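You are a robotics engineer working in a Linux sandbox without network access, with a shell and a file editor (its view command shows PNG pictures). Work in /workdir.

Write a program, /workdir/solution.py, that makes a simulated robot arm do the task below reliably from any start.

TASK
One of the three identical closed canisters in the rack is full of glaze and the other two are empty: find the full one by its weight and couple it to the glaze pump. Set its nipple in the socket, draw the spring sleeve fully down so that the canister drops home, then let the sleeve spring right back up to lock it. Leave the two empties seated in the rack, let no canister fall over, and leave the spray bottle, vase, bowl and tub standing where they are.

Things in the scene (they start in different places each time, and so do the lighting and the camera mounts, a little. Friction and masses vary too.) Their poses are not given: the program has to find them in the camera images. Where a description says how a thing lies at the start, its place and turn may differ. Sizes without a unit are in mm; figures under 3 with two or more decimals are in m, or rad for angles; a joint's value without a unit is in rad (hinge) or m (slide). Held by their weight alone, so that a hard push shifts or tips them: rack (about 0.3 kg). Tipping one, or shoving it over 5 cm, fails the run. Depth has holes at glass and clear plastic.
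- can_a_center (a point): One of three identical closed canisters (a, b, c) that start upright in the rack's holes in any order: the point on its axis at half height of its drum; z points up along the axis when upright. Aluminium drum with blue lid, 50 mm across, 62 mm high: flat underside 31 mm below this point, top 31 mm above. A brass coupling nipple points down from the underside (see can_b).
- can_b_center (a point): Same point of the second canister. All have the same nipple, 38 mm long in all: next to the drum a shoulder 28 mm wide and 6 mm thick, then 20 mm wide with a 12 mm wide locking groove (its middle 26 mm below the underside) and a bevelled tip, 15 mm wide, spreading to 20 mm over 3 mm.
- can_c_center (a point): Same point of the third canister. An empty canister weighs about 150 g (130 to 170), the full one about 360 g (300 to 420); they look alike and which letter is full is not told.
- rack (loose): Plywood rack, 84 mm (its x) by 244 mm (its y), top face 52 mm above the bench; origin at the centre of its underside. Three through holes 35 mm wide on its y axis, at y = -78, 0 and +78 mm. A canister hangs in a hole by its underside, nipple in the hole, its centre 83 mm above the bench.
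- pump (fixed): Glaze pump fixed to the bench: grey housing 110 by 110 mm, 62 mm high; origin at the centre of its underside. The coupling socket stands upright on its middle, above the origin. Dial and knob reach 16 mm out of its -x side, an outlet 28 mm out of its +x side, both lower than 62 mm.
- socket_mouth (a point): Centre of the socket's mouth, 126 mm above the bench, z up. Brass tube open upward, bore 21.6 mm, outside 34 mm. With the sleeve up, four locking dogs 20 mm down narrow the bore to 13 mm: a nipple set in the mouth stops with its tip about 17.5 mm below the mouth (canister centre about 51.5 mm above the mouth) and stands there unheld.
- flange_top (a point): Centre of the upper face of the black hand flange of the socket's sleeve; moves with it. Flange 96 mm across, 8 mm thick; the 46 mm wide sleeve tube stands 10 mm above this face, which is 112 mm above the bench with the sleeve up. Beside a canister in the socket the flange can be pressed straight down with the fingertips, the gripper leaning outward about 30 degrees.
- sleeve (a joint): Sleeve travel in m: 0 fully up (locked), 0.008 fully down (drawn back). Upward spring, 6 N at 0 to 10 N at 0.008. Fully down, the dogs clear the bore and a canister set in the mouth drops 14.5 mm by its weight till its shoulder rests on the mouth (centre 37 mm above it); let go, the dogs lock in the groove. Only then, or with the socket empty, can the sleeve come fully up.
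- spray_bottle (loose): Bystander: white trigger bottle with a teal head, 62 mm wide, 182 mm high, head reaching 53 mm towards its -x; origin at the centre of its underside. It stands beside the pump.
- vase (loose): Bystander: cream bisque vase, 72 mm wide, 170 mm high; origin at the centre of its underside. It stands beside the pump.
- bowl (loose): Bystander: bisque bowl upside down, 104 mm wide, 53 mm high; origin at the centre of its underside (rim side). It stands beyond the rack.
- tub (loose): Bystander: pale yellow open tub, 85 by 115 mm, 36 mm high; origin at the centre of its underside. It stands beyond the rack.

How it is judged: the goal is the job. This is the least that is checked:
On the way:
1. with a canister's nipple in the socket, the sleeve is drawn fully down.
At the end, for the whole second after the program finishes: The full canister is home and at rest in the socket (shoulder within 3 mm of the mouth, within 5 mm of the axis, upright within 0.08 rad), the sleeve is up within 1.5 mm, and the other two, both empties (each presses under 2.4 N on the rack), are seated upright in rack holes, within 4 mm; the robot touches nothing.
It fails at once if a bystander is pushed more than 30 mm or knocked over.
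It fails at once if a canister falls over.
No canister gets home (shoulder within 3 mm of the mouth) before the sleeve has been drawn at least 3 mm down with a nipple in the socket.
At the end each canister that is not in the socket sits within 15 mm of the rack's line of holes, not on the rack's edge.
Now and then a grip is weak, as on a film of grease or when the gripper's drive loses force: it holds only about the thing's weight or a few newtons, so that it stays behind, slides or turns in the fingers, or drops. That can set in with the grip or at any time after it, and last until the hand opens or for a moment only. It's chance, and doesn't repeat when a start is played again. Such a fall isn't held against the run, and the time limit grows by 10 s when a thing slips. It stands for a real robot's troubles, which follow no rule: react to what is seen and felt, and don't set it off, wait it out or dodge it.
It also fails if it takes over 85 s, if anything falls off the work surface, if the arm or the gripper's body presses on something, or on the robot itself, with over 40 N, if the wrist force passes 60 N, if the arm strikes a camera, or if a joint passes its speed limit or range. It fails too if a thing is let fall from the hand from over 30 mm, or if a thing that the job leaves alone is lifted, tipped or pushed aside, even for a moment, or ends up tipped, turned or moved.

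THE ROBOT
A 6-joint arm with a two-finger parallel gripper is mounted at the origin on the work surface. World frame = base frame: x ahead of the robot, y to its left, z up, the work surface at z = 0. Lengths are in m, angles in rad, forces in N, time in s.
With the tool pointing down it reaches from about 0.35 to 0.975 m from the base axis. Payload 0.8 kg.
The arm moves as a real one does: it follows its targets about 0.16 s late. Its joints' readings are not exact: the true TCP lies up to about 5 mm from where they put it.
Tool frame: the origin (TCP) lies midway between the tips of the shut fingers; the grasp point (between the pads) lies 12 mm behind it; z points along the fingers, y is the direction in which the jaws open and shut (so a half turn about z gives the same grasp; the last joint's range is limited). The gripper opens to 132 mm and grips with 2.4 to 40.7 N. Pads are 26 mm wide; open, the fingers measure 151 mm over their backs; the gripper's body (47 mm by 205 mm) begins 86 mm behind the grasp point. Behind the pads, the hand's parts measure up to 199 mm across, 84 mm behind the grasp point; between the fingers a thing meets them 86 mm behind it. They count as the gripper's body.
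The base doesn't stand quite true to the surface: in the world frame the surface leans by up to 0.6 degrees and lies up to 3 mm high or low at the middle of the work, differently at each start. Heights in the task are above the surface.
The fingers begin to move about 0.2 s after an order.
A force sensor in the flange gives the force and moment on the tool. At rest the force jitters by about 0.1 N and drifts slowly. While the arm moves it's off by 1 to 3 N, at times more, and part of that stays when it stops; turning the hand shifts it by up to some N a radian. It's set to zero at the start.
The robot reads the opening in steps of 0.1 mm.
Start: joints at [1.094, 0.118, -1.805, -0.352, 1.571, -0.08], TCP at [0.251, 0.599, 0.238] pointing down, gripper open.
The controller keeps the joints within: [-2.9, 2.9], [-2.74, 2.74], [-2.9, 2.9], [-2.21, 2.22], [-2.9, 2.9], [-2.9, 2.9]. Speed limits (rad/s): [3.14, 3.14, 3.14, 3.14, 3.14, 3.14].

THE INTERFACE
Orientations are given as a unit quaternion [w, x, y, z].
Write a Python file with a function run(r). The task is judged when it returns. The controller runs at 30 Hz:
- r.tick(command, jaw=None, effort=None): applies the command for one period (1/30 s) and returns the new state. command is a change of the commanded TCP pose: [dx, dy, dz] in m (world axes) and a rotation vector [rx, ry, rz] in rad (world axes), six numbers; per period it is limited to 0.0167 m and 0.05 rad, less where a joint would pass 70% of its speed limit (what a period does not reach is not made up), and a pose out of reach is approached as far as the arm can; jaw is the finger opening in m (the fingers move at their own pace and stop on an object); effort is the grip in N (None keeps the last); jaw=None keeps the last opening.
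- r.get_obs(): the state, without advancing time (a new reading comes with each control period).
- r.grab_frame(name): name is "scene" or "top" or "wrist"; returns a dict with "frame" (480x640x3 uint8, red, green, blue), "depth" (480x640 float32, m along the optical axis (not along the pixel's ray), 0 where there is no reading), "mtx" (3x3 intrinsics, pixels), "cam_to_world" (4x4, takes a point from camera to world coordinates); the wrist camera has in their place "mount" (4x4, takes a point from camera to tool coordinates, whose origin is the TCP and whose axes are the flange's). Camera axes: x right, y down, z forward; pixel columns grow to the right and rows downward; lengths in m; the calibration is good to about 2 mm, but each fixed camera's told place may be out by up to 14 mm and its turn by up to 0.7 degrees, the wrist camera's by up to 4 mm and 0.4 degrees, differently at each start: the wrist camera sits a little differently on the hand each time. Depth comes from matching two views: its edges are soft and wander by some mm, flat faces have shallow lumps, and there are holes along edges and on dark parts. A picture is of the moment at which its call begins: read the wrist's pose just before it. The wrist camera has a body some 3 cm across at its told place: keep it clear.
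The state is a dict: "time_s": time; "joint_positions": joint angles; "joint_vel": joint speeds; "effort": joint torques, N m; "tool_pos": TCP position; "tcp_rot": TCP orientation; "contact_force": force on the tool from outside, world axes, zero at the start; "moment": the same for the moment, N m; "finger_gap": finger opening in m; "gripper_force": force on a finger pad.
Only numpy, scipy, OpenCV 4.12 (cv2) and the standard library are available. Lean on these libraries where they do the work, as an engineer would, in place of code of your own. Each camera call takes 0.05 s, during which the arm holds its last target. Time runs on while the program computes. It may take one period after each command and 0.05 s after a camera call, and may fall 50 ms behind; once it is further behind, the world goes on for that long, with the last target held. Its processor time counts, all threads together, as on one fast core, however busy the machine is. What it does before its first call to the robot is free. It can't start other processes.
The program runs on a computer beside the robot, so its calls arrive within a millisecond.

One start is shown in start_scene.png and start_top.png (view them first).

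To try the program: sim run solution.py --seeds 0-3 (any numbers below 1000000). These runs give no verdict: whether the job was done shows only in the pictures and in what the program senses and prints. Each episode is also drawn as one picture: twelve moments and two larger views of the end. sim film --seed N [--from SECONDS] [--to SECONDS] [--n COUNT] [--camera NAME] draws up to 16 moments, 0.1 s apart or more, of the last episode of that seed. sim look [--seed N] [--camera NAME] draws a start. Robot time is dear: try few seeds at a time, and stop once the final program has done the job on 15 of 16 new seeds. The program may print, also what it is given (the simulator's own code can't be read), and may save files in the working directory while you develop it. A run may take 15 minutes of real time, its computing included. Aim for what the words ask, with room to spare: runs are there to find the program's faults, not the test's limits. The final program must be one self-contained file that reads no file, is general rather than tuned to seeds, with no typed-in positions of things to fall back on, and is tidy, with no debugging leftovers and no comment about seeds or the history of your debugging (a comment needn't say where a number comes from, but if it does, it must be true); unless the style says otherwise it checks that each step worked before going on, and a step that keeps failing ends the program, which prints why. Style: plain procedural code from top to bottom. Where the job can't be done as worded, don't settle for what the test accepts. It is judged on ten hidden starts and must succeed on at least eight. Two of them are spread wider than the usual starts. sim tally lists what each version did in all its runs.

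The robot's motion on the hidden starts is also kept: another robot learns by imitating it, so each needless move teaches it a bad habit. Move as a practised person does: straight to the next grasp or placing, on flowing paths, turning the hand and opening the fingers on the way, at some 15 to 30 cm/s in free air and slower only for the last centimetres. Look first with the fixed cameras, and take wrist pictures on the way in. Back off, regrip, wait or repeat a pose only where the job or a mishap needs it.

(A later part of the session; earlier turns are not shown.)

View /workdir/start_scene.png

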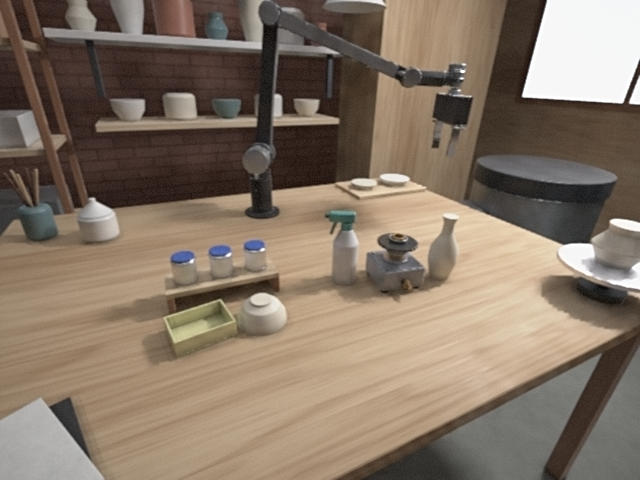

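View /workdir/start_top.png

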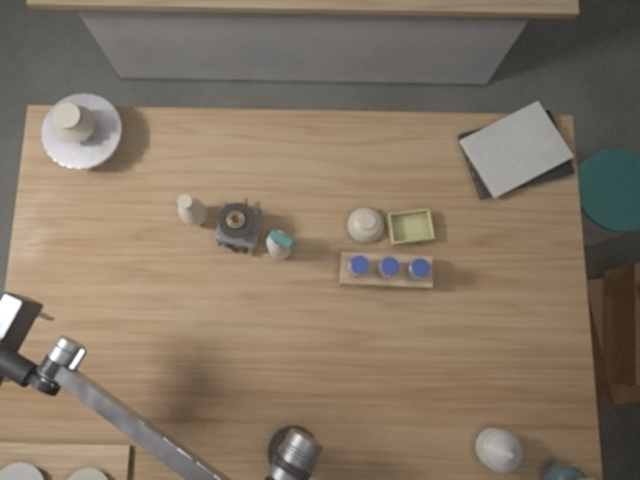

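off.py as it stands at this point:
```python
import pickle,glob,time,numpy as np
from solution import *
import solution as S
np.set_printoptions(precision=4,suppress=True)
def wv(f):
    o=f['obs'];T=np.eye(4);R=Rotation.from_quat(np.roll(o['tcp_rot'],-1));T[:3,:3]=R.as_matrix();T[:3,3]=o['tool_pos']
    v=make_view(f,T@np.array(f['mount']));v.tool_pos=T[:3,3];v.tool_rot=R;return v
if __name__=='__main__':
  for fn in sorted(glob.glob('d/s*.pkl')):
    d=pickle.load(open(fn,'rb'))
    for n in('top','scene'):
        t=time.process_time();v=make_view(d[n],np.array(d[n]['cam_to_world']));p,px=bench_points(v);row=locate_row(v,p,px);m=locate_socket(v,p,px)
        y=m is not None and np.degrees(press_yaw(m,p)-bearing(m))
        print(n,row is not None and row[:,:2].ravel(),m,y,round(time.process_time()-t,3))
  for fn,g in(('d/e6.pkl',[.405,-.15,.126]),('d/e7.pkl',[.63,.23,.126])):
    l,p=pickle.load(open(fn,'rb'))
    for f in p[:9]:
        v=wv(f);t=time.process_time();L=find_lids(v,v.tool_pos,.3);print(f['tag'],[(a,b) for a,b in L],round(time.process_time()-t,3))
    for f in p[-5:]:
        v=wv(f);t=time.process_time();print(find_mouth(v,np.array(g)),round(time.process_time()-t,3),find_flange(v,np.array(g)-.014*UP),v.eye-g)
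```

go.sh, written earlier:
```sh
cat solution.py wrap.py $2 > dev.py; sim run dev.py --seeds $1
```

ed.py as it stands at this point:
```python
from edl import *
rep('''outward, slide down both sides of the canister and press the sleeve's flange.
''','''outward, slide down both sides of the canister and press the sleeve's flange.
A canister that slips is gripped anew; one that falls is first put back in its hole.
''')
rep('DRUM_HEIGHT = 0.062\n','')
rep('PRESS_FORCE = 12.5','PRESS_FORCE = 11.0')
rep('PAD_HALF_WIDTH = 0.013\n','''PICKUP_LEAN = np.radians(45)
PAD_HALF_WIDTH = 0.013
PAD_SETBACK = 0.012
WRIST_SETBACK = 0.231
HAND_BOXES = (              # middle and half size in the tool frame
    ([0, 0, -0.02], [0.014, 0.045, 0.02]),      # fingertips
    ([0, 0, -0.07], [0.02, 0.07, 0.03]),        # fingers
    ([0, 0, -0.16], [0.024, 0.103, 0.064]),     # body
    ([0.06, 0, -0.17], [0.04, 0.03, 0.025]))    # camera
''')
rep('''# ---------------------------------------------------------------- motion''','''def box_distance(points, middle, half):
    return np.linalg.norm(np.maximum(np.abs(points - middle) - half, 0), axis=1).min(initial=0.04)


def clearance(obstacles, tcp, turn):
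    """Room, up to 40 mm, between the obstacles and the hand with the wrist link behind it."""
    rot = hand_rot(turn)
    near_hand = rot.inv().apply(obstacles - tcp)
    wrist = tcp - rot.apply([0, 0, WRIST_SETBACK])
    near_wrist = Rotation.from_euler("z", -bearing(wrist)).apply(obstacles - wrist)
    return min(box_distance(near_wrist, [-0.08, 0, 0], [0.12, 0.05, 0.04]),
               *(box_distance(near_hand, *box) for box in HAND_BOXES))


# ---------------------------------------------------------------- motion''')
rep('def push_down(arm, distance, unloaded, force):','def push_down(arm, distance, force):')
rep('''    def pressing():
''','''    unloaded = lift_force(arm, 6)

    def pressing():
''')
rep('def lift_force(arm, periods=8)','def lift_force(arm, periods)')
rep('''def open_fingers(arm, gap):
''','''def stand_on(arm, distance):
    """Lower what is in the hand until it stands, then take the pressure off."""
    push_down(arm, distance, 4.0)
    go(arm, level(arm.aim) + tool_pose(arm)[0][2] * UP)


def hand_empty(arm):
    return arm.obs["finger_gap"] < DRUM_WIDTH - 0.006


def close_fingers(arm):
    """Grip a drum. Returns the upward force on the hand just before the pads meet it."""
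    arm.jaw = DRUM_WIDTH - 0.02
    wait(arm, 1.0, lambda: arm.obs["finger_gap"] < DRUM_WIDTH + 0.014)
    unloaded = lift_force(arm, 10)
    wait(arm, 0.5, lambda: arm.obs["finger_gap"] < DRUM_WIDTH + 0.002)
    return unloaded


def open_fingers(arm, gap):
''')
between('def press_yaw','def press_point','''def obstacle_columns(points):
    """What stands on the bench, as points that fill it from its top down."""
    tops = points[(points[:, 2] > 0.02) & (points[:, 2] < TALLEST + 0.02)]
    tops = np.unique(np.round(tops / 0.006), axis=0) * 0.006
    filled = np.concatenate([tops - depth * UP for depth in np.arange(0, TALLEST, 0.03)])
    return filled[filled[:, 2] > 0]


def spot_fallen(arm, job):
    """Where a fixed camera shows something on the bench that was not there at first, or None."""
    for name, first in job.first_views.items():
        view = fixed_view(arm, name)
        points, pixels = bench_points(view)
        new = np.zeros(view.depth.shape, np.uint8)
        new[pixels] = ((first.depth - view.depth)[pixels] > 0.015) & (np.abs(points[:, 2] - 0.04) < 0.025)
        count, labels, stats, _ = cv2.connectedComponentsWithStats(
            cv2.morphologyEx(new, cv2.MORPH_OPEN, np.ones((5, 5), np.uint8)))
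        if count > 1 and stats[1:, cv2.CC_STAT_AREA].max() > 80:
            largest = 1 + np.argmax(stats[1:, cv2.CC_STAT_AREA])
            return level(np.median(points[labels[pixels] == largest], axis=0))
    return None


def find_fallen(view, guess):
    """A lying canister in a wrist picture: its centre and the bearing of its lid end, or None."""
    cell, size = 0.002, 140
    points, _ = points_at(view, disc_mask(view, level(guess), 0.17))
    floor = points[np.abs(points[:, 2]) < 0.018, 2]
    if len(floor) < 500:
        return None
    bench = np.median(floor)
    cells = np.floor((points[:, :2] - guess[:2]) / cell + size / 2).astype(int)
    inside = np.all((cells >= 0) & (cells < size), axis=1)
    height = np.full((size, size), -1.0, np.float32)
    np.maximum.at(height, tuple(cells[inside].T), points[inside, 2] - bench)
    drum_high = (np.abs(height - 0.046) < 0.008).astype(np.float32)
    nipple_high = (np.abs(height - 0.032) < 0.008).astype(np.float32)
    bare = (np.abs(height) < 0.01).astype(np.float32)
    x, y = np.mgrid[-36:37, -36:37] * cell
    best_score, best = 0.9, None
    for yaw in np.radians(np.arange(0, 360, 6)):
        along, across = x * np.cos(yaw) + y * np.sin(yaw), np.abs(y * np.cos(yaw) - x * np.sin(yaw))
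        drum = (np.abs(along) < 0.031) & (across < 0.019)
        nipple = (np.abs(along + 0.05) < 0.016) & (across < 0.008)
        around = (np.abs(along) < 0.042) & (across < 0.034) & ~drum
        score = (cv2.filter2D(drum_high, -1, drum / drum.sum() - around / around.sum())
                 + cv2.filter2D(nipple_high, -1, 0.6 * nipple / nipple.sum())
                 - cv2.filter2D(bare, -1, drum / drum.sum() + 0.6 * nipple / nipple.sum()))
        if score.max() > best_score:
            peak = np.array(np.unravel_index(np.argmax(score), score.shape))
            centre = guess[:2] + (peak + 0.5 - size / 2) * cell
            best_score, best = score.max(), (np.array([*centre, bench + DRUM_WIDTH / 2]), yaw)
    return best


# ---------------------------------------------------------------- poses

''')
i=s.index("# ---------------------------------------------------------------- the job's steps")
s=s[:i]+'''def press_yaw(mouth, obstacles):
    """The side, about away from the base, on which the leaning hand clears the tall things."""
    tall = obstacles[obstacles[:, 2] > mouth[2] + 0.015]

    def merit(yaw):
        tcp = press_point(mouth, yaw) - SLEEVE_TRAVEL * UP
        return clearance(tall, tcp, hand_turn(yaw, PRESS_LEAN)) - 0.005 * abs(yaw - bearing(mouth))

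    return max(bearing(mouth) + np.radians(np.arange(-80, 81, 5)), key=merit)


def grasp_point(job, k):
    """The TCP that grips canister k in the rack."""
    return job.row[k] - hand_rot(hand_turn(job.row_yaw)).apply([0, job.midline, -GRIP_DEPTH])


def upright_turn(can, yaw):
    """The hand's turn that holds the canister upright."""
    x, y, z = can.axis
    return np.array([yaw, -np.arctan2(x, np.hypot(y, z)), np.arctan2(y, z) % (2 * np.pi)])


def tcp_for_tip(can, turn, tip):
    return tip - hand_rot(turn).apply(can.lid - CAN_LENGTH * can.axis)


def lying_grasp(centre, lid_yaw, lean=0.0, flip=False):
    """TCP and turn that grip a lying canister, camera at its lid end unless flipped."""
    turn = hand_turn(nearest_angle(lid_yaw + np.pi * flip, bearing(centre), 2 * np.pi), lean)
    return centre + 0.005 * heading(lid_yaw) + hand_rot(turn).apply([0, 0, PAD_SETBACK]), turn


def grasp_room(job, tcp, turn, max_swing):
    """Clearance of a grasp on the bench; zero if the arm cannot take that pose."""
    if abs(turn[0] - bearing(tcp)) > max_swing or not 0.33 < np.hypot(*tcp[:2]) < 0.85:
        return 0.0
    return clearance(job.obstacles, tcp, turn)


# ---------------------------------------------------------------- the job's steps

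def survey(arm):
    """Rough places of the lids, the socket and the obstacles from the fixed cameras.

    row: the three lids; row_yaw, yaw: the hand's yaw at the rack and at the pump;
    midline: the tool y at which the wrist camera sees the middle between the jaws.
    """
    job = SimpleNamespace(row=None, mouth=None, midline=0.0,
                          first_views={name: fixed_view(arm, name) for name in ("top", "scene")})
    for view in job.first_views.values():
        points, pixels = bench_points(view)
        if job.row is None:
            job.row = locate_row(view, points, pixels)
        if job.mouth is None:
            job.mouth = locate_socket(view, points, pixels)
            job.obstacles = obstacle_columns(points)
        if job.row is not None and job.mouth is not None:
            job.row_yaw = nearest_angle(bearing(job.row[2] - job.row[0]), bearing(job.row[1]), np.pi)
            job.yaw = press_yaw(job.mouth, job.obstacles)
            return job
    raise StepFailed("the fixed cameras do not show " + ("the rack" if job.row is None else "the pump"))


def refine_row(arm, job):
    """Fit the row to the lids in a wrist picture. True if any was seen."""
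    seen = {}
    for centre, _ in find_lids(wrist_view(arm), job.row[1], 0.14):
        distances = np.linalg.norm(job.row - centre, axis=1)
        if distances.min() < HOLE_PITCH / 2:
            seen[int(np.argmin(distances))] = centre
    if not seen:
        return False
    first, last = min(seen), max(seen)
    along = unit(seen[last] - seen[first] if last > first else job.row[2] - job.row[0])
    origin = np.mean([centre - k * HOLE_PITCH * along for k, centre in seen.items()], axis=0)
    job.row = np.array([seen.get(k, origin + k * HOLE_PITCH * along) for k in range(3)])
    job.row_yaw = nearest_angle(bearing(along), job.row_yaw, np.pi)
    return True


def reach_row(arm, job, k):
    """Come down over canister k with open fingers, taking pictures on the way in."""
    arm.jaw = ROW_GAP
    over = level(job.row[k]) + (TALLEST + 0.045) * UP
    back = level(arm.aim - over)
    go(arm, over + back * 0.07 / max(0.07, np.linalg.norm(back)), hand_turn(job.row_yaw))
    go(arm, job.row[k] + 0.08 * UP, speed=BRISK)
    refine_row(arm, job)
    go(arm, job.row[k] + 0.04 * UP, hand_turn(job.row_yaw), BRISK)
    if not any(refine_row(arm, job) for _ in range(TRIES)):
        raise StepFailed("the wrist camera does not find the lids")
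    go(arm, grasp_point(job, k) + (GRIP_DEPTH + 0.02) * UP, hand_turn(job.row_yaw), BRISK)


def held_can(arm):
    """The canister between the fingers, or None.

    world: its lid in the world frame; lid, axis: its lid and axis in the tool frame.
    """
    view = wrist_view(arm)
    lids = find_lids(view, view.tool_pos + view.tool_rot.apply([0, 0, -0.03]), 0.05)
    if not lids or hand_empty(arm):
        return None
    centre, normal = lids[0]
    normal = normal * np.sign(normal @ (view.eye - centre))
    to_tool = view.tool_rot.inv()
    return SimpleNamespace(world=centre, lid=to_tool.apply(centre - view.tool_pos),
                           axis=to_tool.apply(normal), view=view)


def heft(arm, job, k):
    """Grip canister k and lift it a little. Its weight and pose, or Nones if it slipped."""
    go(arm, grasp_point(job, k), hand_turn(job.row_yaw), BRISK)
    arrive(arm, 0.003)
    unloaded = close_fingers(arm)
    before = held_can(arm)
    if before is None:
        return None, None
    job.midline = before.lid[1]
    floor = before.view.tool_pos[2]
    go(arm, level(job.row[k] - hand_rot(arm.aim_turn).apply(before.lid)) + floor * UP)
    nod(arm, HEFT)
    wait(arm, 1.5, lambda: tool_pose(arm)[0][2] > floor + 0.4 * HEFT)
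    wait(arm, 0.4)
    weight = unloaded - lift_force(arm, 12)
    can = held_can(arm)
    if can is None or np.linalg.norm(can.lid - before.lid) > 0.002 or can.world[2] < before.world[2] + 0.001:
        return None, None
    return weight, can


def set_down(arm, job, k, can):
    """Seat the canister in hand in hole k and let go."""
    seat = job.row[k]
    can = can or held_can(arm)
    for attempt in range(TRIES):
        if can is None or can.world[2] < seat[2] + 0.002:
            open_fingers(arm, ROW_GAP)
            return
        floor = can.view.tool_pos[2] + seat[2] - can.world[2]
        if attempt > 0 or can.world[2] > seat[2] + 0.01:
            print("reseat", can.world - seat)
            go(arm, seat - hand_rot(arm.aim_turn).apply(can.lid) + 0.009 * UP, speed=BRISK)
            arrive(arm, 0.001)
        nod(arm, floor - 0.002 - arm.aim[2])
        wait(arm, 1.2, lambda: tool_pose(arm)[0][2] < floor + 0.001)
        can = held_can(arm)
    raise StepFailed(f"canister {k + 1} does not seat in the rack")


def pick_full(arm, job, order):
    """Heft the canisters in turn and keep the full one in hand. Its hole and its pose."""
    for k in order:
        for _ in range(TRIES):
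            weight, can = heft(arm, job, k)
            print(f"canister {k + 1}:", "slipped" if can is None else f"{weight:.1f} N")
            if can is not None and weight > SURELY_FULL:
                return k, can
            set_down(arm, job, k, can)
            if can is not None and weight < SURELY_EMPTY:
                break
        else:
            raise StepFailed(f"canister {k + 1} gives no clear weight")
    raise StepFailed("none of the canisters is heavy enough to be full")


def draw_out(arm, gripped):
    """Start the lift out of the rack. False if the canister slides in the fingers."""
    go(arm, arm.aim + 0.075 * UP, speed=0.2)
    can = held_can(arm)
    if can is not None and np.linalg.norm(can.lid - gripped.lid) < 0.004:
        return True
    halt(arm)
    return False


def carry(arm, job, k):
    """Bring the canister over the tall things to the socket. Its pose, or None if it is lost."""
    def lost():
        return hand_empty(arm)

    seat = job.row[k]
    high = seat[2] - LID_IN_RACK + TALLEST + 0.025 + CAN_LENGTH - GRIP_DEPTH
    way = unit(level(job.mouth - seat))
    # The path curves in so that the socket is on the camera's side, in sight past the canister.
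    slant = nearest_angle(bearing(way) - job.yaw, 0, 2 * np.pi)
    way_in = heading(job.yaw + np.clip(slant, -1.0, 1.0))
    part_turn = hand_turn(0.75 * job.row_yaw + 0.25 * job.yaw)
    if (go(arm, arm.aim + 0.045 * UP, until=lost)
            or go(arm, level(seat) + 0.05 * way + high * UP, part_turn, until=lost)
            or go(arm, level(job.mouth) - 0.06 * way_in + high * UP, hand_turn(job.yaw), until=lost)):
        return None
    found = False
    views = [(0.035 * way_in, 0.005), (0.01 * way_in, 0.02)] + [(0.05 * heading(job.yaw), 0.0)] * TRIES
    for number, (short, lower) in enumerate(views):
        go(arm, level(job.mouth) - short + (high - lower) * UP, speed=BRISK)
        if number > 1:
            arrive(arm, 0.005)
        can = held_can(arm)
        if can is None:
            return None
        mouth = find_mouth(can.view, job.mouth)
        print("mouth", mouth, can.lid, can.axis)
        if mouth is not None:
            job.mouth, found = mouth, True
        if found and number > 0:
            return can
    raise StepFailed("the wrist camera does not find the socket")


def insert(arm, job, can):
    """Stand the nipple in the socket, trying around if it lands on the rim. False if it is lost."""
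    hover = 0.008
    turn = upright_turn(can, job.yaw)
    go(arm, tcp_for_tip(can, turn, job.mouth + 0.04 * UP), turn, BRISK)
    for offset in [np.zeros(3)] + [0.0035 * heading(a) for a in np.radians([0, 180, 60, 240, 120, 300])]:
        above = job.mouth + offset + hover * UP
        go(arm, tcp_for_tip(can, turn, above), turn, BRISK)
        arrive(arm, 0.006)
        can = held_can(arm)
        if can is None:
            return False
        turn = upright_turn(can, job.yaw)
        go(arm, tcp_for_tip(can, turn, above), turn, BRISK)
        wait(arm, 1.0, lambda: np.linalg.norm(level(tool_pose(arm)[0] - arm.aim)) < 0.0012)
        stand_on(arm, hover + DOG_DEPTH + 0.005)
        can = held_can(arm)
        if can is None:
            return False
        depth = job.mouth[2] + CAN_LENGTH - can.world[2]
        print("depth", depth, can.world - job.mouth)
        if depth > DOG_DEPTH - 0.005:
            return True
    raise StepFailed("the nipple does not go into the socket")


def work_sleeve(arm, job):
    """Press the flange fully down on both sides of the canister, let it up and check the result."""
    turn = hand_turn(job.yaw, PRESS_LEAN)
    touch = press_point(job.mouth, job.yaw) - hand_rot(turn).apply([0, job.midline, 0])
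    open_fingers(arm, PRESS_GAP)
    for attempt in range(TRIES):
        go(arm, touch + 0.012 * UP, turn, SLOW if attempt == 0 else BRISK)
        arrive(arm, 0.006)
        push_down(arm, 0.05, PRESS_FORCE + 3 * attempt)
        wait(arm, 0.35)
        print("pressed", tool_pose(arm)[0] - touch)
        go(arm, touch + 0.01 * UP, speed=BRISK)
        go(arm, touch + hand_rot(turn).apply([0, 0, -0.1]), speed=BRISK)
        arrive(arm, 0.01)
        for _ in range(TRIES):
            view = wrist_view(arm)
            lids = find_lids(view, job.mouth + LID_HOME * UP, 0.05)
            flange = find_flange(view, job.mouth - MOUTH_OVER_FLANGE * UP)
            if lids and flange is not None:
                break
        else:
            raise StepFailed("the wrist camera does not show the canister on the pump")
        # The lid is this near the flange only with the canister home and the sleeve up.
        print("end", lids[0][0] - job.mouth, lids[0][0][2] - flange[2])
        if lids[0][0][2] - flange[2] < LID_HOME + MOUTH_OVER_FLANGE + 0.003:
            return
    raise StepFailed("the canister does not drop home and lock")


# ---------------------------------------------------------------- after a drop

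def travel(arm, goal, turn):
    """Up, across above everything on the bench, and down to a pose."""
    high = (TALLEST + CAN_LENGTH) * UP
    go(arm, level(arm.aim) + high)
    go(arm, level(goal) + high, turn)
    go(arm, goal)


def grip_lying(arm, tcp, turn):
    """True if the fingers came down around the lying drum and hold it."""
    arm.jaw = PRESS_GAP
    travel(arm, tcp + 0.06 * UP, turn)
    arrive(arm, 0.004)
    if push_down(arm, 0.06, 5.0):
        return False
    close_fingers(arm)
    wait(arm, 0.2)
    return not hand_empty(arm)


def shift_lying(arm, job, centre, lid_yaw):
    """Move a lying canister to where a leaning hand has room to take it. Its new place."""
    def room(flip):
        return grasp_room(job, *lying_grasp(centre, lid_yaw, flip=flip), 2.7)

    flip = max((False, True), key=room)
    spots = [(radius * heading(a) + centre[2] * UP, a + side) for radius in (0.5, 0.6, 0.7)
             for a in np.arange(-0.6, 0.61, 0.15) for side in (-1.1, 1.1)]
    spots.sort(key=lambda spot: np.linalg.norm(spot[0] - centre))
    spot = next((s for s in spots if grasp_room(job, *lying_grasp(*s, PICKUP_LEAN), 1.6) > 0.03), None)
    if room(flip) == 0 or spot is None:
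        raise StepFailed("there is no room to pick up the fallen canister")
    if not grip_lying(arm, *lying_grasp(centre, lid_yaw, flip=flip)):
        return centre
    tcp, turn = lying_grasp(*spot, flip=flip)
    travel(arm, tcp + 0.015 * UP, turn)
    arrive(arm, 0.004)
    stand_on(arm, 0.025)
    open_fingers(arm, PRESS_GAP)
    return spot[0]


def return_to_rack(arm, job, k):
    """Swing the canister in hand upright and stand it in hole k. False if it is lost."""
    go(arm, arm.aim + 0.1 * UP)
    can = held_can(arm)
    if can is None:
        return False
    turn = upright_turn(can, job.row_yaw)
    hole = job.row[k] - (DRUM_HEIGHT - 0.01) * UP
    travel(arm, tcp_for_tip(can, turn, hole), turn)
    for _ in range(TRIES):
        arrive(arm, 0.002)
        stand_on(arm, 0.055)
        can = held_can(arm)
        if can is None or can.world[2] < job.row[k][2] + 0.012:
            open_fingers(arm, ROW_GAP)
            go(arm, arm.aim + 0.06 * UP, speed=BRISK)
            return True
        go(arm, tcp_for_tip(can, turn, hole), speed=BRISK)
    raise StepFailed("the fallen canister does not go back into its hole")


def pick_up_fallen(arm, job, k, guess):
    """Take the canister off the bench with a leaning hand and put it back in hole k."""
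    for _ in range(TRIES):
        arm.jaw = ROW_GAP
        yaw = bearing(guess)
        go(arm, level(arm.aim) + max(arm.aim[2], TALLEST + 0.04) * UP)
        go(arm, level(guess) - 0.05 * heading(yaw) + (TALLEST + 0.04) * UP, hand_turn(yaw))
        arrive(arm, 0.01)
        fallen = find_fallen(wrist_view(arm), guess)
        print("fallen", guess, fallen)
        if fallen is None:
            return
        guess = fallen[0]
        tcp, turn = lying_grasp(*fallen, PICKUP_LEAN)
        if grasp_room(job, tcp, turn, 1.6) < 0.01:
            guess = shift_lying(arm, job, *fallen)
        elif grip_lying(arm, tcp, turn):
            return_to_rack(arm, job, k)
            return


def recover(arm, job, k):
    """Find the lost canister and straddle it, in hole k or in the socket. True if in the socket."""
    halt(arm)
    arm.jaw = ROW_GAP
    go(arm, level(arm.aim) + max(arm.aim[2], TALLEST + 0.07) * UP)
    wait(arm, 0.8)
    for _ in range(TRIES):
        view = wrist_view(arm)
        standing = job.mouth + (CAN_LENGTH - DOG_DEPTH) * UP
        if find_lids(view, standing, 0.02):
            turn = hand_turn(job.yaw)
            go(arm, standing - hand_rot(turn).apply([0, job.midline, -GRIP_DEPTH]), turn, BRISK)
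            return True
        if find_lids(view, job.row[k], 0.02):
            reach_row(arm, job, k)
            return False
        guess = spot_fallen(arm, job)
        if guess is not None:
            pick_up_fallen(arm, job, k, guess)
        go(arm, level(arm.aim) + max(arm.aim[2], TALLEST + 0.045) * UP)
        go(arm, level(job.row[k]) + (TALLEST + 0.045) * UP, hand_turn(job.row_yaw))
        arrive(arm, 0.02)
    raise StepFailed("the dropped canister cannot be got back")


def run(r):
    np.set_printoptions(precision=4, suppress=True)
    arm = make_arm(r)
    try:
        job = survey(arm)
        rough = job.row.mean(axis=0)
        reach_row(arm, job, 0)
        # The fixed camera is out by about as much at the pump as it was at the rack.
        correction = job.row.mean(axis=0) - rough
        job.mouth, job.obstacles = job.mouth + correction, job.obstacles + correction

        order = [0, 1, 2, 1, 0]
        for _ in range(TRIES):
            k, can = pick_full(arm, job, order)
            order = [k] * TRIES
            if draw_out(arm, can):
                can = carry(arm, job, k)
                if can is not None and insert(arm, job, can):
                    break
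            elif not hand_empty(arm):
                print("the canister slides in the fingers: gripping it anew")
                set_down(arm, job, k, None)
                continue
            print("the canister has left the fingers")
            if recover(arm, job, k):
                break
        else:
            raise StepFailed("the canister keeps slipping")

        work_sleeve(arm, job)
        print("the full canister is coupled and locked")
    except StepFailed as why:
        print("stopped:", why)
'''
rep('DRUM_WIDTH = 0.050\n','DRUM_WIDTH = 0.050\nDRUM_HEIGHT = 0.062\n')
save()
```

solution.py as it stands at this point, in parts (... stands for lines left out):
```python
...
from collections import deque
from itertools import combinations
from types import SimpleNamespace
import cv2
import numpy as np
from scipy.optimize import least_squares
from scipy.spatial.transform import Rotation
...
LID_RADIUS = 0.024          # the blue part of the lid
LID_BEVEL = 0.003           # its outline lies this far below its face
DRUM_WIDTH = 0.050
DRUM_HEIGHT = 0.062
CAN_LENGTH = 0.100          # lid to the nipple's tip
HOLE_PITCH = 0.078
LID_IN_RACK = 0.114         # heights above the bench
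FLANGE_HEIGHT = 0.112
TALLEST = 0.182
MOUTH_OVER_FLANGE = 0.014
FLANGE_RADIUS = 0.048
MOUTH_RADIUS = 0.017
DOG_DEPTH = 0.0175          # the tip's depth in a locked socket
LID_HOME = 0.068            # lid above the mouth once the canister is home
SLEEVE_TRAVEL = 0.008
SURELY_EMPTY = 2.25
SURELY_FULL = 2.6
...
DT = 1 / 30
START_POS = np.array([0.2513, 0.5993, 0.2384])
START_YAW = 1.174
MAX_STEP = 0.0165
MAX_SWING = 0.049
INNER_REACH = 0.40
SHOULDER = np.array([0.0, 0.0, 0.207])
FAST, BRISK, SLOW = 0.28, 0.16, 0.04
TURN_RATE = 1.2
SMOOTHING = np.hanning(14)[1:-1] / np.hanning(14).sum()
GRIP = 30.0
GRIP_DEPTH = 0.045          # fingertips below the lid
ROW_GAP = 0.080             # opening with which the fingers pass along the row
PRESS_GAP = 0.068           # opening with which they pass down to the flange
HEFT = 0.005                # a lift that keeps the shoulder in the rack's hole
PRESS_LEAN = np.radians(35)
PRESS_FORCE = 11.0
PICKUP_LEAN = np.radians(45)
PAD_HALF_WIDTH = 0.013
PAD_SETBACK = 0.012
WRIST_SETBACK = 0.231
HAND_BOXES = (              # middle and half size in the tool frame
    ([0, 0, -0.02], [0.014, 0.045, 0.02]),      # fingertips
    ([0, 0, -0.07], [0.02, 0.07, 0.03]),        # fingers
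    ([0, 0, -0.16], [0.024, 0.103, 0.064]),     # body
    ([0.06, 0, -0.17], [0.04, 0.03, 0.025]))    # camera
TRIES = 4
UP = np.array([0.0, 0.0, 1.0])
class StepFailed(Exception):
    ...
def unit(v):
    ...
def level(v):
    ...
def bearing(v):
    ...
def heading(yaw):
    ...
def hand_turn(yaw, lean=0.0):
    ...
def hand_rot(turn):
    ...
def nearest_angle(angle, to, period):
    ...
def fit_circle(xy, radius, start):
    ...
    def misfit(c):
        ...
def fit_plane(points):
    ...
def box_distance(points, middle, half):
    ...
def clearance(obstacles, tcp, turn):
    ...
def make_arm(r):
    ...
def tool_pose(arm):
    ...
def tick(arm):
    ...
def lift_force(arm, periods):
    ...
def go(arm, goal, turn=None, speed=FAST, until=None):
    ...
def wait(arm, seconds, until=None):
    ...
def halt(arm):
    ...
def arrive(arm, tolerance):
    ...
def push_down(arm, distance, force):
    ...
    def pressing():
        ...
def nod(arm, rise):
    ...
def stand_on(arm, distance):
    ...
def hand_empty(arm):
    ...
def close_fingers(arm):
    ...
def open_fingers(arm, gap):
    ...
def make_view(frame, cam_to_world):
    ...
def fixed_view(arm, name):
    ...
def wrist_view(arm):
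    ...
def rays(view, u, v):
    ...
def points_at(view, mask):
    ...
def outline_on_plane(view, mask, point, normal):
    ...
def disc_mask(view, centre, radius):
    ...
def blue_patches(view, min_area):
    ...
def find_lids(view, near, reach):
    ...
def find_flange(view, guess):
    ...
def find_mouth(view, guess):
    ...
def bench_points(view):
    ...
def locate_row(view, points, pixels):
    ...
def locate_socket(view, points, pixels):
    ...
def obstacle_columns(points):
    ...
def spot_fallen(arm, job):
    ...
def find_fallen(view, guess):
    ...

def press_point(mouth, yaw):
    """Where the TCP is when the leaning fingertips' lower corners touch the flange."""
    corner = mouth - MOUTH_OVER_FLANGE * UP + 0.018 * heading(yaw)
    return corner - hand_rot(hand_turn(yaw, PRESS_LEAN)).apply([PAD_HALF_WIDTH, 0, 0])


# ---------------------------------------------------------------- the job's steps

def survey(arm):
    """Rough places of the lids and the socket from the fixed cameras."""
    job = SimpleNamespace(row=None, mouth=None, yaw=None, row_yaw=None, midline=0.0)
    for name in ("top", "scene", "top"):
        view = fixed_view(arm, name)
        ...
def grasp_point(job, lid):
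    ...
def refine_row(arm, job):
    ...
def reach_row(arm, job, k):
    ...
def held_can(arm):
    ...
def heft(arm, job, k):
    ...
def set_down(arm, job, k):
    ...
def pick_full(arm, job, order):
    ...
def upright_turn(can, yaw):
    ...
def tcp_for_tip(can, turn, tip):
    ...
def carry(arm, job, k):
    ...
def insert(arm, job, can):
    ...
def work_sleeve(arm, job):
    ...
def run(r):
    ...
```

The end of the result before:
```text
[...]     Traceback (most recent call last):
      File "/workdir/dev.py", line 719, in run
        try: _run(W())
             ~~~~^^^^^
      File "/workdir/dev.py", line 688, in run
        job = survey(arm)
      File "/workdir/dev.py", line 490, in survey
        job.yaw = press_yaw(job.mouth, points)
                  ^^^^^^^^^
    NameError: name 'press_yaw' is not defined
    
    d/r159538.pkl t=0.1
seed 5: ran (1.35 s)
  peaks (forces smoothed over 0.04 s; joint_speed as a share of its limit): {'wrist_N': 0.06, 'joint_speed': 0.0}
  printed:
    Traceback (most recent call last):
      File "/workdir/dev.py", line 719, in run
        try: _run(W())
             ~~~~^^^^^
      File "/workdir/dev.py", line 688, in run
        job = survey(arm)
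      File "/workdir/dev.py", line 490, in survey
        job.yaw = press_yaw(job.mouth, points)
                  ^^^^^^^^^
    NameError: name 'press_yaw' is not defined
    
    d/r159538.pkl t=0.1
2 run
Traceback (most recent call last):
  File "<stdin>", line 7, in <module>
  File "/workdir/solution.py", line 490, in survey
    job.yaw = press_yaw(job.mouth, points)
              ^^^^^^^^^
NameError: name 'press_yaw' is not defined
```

```bash
cd /workdir; python3 - <<'E'
e=open('ed.py').read()
tail=e[e.index("s=s[:i]+'''")+len("s=s[:i]+'''"):e.rindex("'''")]
s=open('solution.py').read()
s=s[:s.index("# ---------------------------------------------------------------- the job's steps")]+tail
open('solution.py','w').write(s)
E
cat > sv.py <<'E'
from off import *
for fn in sorted(glob.glob('d/s*.pkl')):
    d=pickle.load(open(fn,'rb'))
    class R:
        def get_obs(s): return d['obs']
        def grab_frame(s,n): return d[n]
    t=time.process_time();j=survey(make_arm(R()));print(np.degrees(j.yaw-bearing(j.mouth)),len(j.obstacles),time.process_time()-t)
E
cat > names.py <<'E'
import symtable,builtins,solution
def walk(t):
    for y in t.get_symbols():
        if y.is_global() and y.is_referenced(): used.add(y.get_name())
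    for c in t.get_children(): walk(c)
used=set();walk(symtable.symtable(open('solution.py').read(),'s','exec'))
print('undefined',[n for n in used if not hasattr(solution,n) and not hasattr(builtins,n)],'unused',[n for n in dir(solution) if n not in used and n[0]!='_'])
E
python3 names.py; grep -n "^def \|^DRUM" solution.py | tr '\n' ' ' | head -c 3000; OMP_NUM_THREADS=1 python3 sv.py && sh go.sh 3,5 hook.py
```

```text
undefined [] unused ['run']
20:DRUM_WIDTH = 0.050 21:DRUM_HEIGHT = 0.062 73:def unit(v): 77:def level(v): 81:def bearing(v): 85:def heading(yaw): 89:def hand_turn(yaw, lean=0.0): 94:def hand_rot(turn): 98:def nearest_angle(angle, to, period): 102:def fit_circle(xy, radius, start): 115:def fit_plane(points): 122:def box_distance(points, middle, half): 126:def clearance(obstacles, tcp, turn): 138:def make_arm(r): 147:def tool_pose(arm): 151:def tick(arm): 162:def lift_force(arm, periods): 167:def go(arm, goal, turn=None, speed=FAST, until=None): 183:def wait(arm, seconds, until=None): 192:def halt(arm): 198:def arrive(arm, tolerance): 203:def push_down(arm, distance, force): 215:def nod(arm, rise): 227:def stand_on(arm, distance): 233:def hand_empty(arm): 237:def close_fingers(arm): 246:def open_fingers(arm, gap): 254:def make_view(frame, cam_to_world): 259:def fixed_view(arm, name): 264:def wrist_view(arm): 277:def rays(view, u, v): 281:def points_at(view, mask): 287:def outline_on_plane(view, mask, point, normal): 295:def disc_mask(view, centre, radius): 305:def blue_patches(view, min_area): 313:def find_lids(view, near, reach): 330:def find_flange(view, guess): 346:def find_mouth(view, guess): 367:def bench_points(view): 380:def locate_row(view, points, pixels): 395:def locate_socket(view, points, pixels): 414:def obstacle_columns(points): 422:def spot_fallen(arm, job): 437:def find_fallen(view, guess): 471:def press_point(mouth, yaw): 477:def press_yaw(mouth, obstacles): 488:def grasp_point(job, k): 493:def upright_turn(can, yaw): 499:def tcp_for_tip(can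, turn, tip): 503:def lying_grasp(centre, lid_yaw, lean=0.0, flip=False): 509:def grasp_room(job, tcp, turn, max_swing): 518:def survey(arm): 540:def refine_row(arm, job): 557:def reach_row(arm, job, k): 571:def held_can(arm): 587:def heft(arm, job, k): 608:def set_down(arm, job, k, can): 627:def pick_full(arm, job, order): 643:def draw_out(arm, gripped): 653:def carry(arm, job, k): 687:def insert(arm, job, can): 713:def work_sleeve(arm, job): 744:def travel(arm, goal, turn): 752:def grip_lying(arm, tcp, turn): 764:def shift_lying(arm, job, centre, lid_yaw): 786:def return_to_rack(arm, job, k): 807:def pick_up_fallen(arm, job, k, guess): 828:def recover(arm, job, k): 853:def run(r): 45.0 17625 0.129316569
14.999999999999998 17932 0.138097923
-59.99999999999999 16092 0.12188387199999995
-80.0 16957 0.12813448900000002
0.0 16070 0.11797748999999991
-59.99999999999999 16750 0.1253107870000001
seed 3: ran (10.62 s, 0.2 s of it while the program computed)
  peaks (forces smoothed over 0.04 s; joint_speed as a share of its limit): {'wrist_N': 4.53, 'joint_speed': 0.35}
  printed:
    canister 1: 3.8 N
    the canister has left the fingers
    fallen [ 0.4648 -0.0626  0.    ] (array([ 0.4518, -0.0576,  0.0271]), np.float64(4.293509959906051))
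    stopped: there is no room to pick up the fallen canister
    d/r159991.pkl t=9.3
seed 5: ran (57.51 s, 0.41 s of it while the program computed)
  peaks (forces smoothed over 0.04 s; joint_speed as a share of its limit): {'wrist_N': 24.01, 'joint_speed': 0.49}
  printed:
    canister 1: 2.0 N
    canister 2: 1.2 N
    canister 3: 3.3 N
    the canister has left the fingers
    fallen [ 0.5316 -0.0236  0.    ] (array([ 0.5386, -0.0026,  0.0265]), np.float64(4.71238898038469))
    fallen [0.5    0.     0.0265] (array([ 0.509 , -0.003 ,  0.0266]), np.float64(1.0471975511965976))
    canister 3: 3.5 N
    mouth [ 0.5918 -0.2322  0.1254] [-0.001   0.0009 -0.0442] [-0.0116 -0.0013 -0.9999]
    mouth [ 0.5916 -0.2325  0.1256] [-0.001   0.0009 -0.0442] [-0.0118  0.0012 -0.9999]
    depth 0.017896161075708683 [ 0.0018 -0.0011  0.0821]
    pressed [ 0.0034 -0.0013 -0.0088]
    end [-0.0031  0.      0.0665] 0.08189157404800136
    the full canister is coupled and locked
    d/r161304.pkl t=56.1
seed 3 drawn, picture: /workdir/pics/film_21_3.png
seed 5 drawn, picture: /workdir/pics/film_21_5.png
2 run
```

View /workdir/pics/film_21_3.png

```bash
cd /workdir; sim film --seed 5 --from 14 --to 46 --n 16; python3 pl.py d/r161304.pkl; sim tally
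```

View /workdir/a.png

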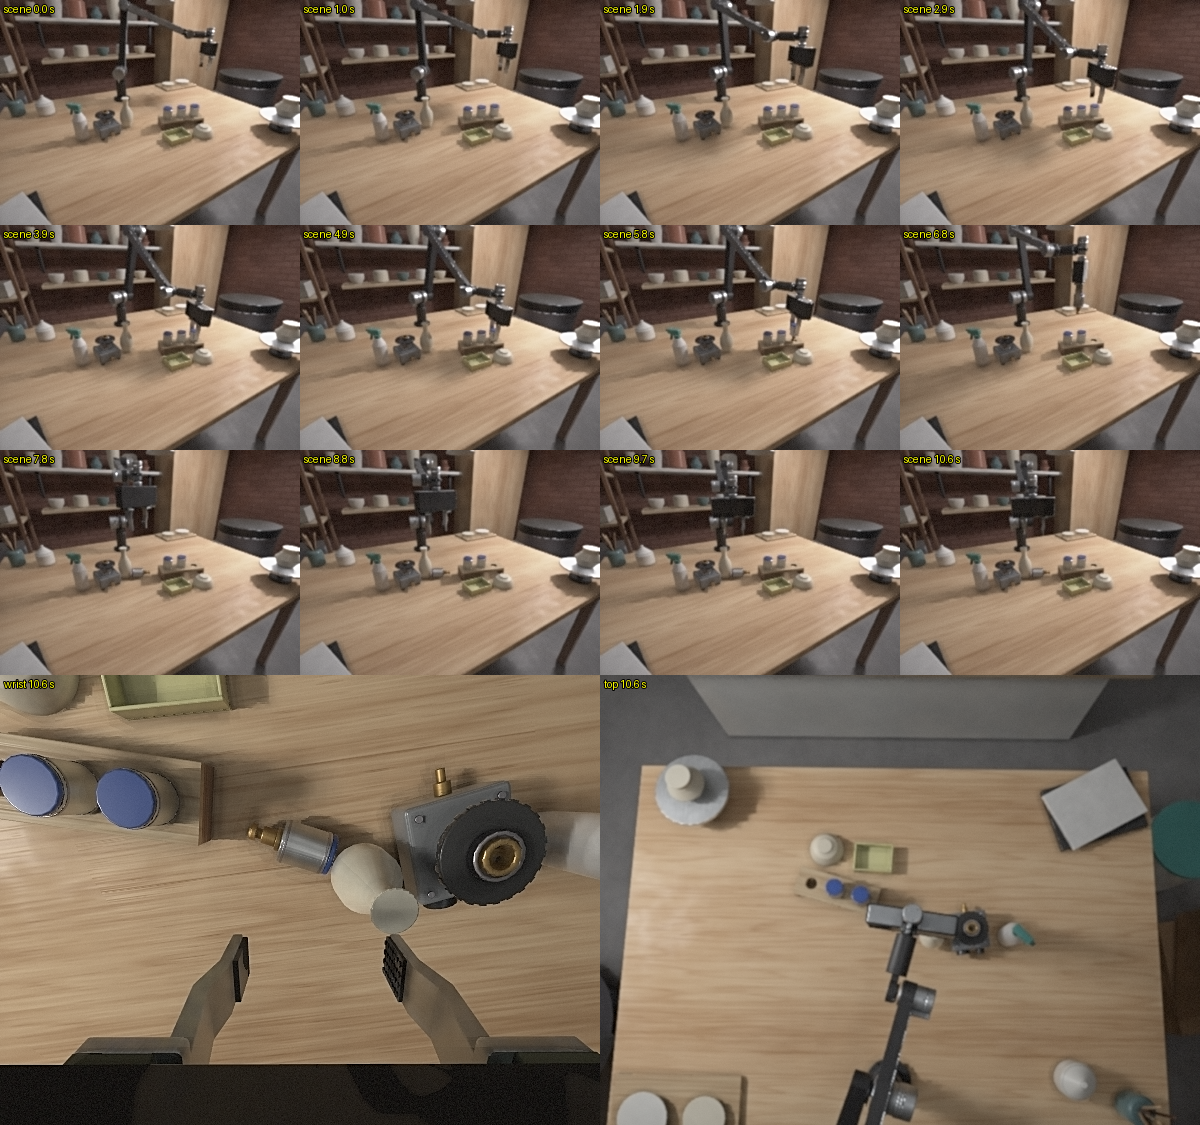

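```text
picture: /workdir/pics/part_0_5.png
version 1, cap.py: 6 runs, on seeds 0-5; peak wrist force 1 N, highest fall 0 mm, largest shift of a thing to be left alone 0 mm
version 2, ex.py: 2 runs, on seeds 1-2; peak wrist force 9 N, highest fall 1 mm, largest shift of a thing to be left alone 14 mm
version 3, dev.py: 2 runs, on seeds 1-2; peak wrist force 31 N, highest fall 3 mm, largest shift of a thing to be left alone 441 mm
version 4, dev.py: 6 runs, on seeds 0-1,3-6; peak wrist force 33 N, highest fall 6 mm, largest shift of a thing to be left alone 544 mm
version 5, dev.py: 1 runs, on seeds 3; peak wrist force 4 N, highest fall 77 mm, largest shift of a thing to be left alone 347 mm
version 6, dev.py: 2 runs, on seeds 3,5; peak wrist force 1 N, highest fall 0 mm, largest shift of a thing to be left alone 0 mm
version 7, dev.py: 2 runs, on seeds 3,5; peak wrist force 24 N, highest fall 178 mm, largest shift of a thing to be left alone 546 mm
The program as it stands hasn't run.
```

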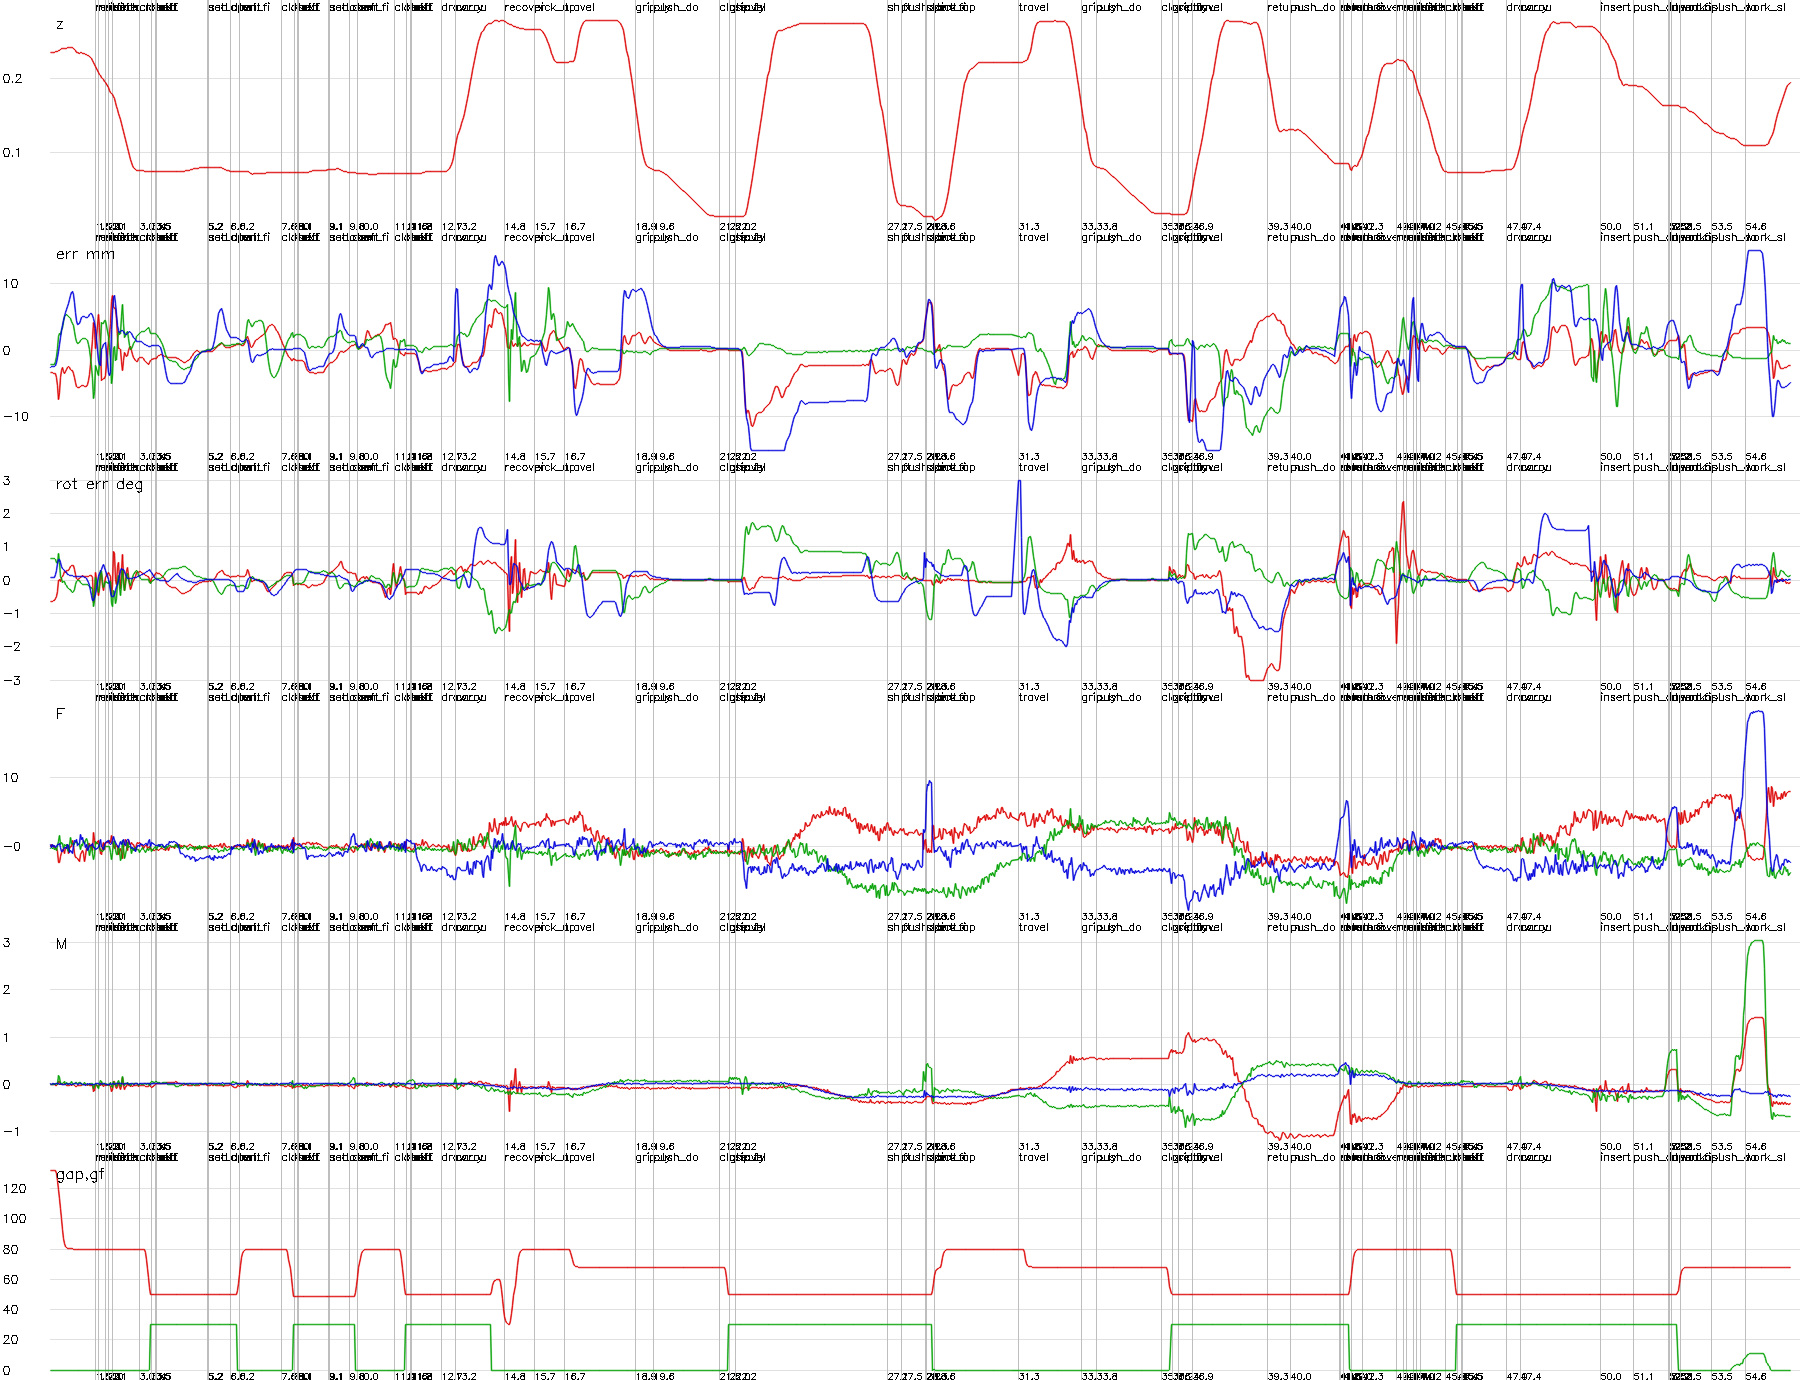

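```bash
cd /workdir; cat > an6.py <<'E'
from off import *
l,p=pickle.load(open('d/r159991.pkl','rb'))
class R:
    def get_obs(s): return p[0]['obs']
    def grab_frame(s,n): return p[0 if n=='top' else 1]
j=survey(make_arm(R()));c=np.array([0.5649,0.2364,.118])-j.row[0];print(c);j.obstacles=j.obstacles+c
ce=np.array([ 0.4518, -0.0576,  0.0271]);y=4.2935
for sh in (0,.01,.02):
  for flip in(0,1):
    tcp,turn=lying_grasp(ce-sh*heading(y),y,flip=flip);loc=hand_rot(turn).inv().apply(j.obstacles-tcp)
    print(sh,flip,turn,[round(box_distance(loc,*b),4) for b in HAND_BOXES],grasp_room(j,tcp,turn,2.7))
o=j.obstacles[np.linalg.norm(level(j.obstacles-ce),axis=1)<.12];a=(o-ce)@heading(y)
for z in np.arange(0,.19,.02):
    m=(o[:,2]>z)&(a>0);print(round(z,2),a[m].min() if m.any() else None)
P,_=points_at(wv(p[-1]),np.ones((480,640)));o=P[np.linalg.norm(level(P-ce),axis=1)<.12];a=(o-ce)@heading(y)
for z in np.arange(0.06,.19,.02):
    m=(o[:,2]>z)&(o[:,2]<.2)&(a>0);print('w',round(z,2),np.percentile(a[m],.5) if m.any() else None)
E
python3 an6.py
```

View /workdir/pics/part_0_5.png

```text
[0.0047 0.0148 0.004 ]
0 0 [-1.9897  0.      3.1416] [np.float64(0.0), np.float64(0.0), np.float64(0.0063), np.float64(0.0)] 0.0
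0 1 [1.1519 0.     3.1416] [np.float64(0.0), np.float64(0.0), np.float64(0.0063), np.float64(0.04)] 0.0
0.01 0 [-1.9897  0.      3.1416] [np.float64(0.0078), np.float64(0.0097), np.float64(0.0145), np.float64(0.0)] 0.0
0.01 1 [1.1519 0.     3.1416] [np.float64(0.0078), np.float64(0.0097), np.float64(0.0145), np.float64(0.04)] 0.007779553570328246
0.02 0 [-1.9897  0.      3.1416] [np.float64(0.0178), np.float64(0.0169), np.float64(0.0239), np.float64(0.0)] 0.0
0.02 1 [1.1519 0.     3.1416] [np.float64(0.0178), np.float64(0.0169), np.float64(0.0239), np.float64(0.04)] 0.016882511570727867
0.0 0.01677955357032823
0.02 0.01677955357032823
0.04 0.019220028021623578
0.06 0.02470127646085479
0.08 0.030182524900086015
0.1 0.03262299935138136
0.12 0.035663773339317244
0.14 0.04114502177854845
0.16 0.04906674466907503
0.18 None
w 0.06 0.03515935994989544
w 0.08 0.0371053751164593
w 0.1 0.0451402823501177
w 0.12 0.054795416310063794
w 0.14 0.054990719485655655
w 0.16 0.05496879384963747
w 0.18 0.058666628117790096
```

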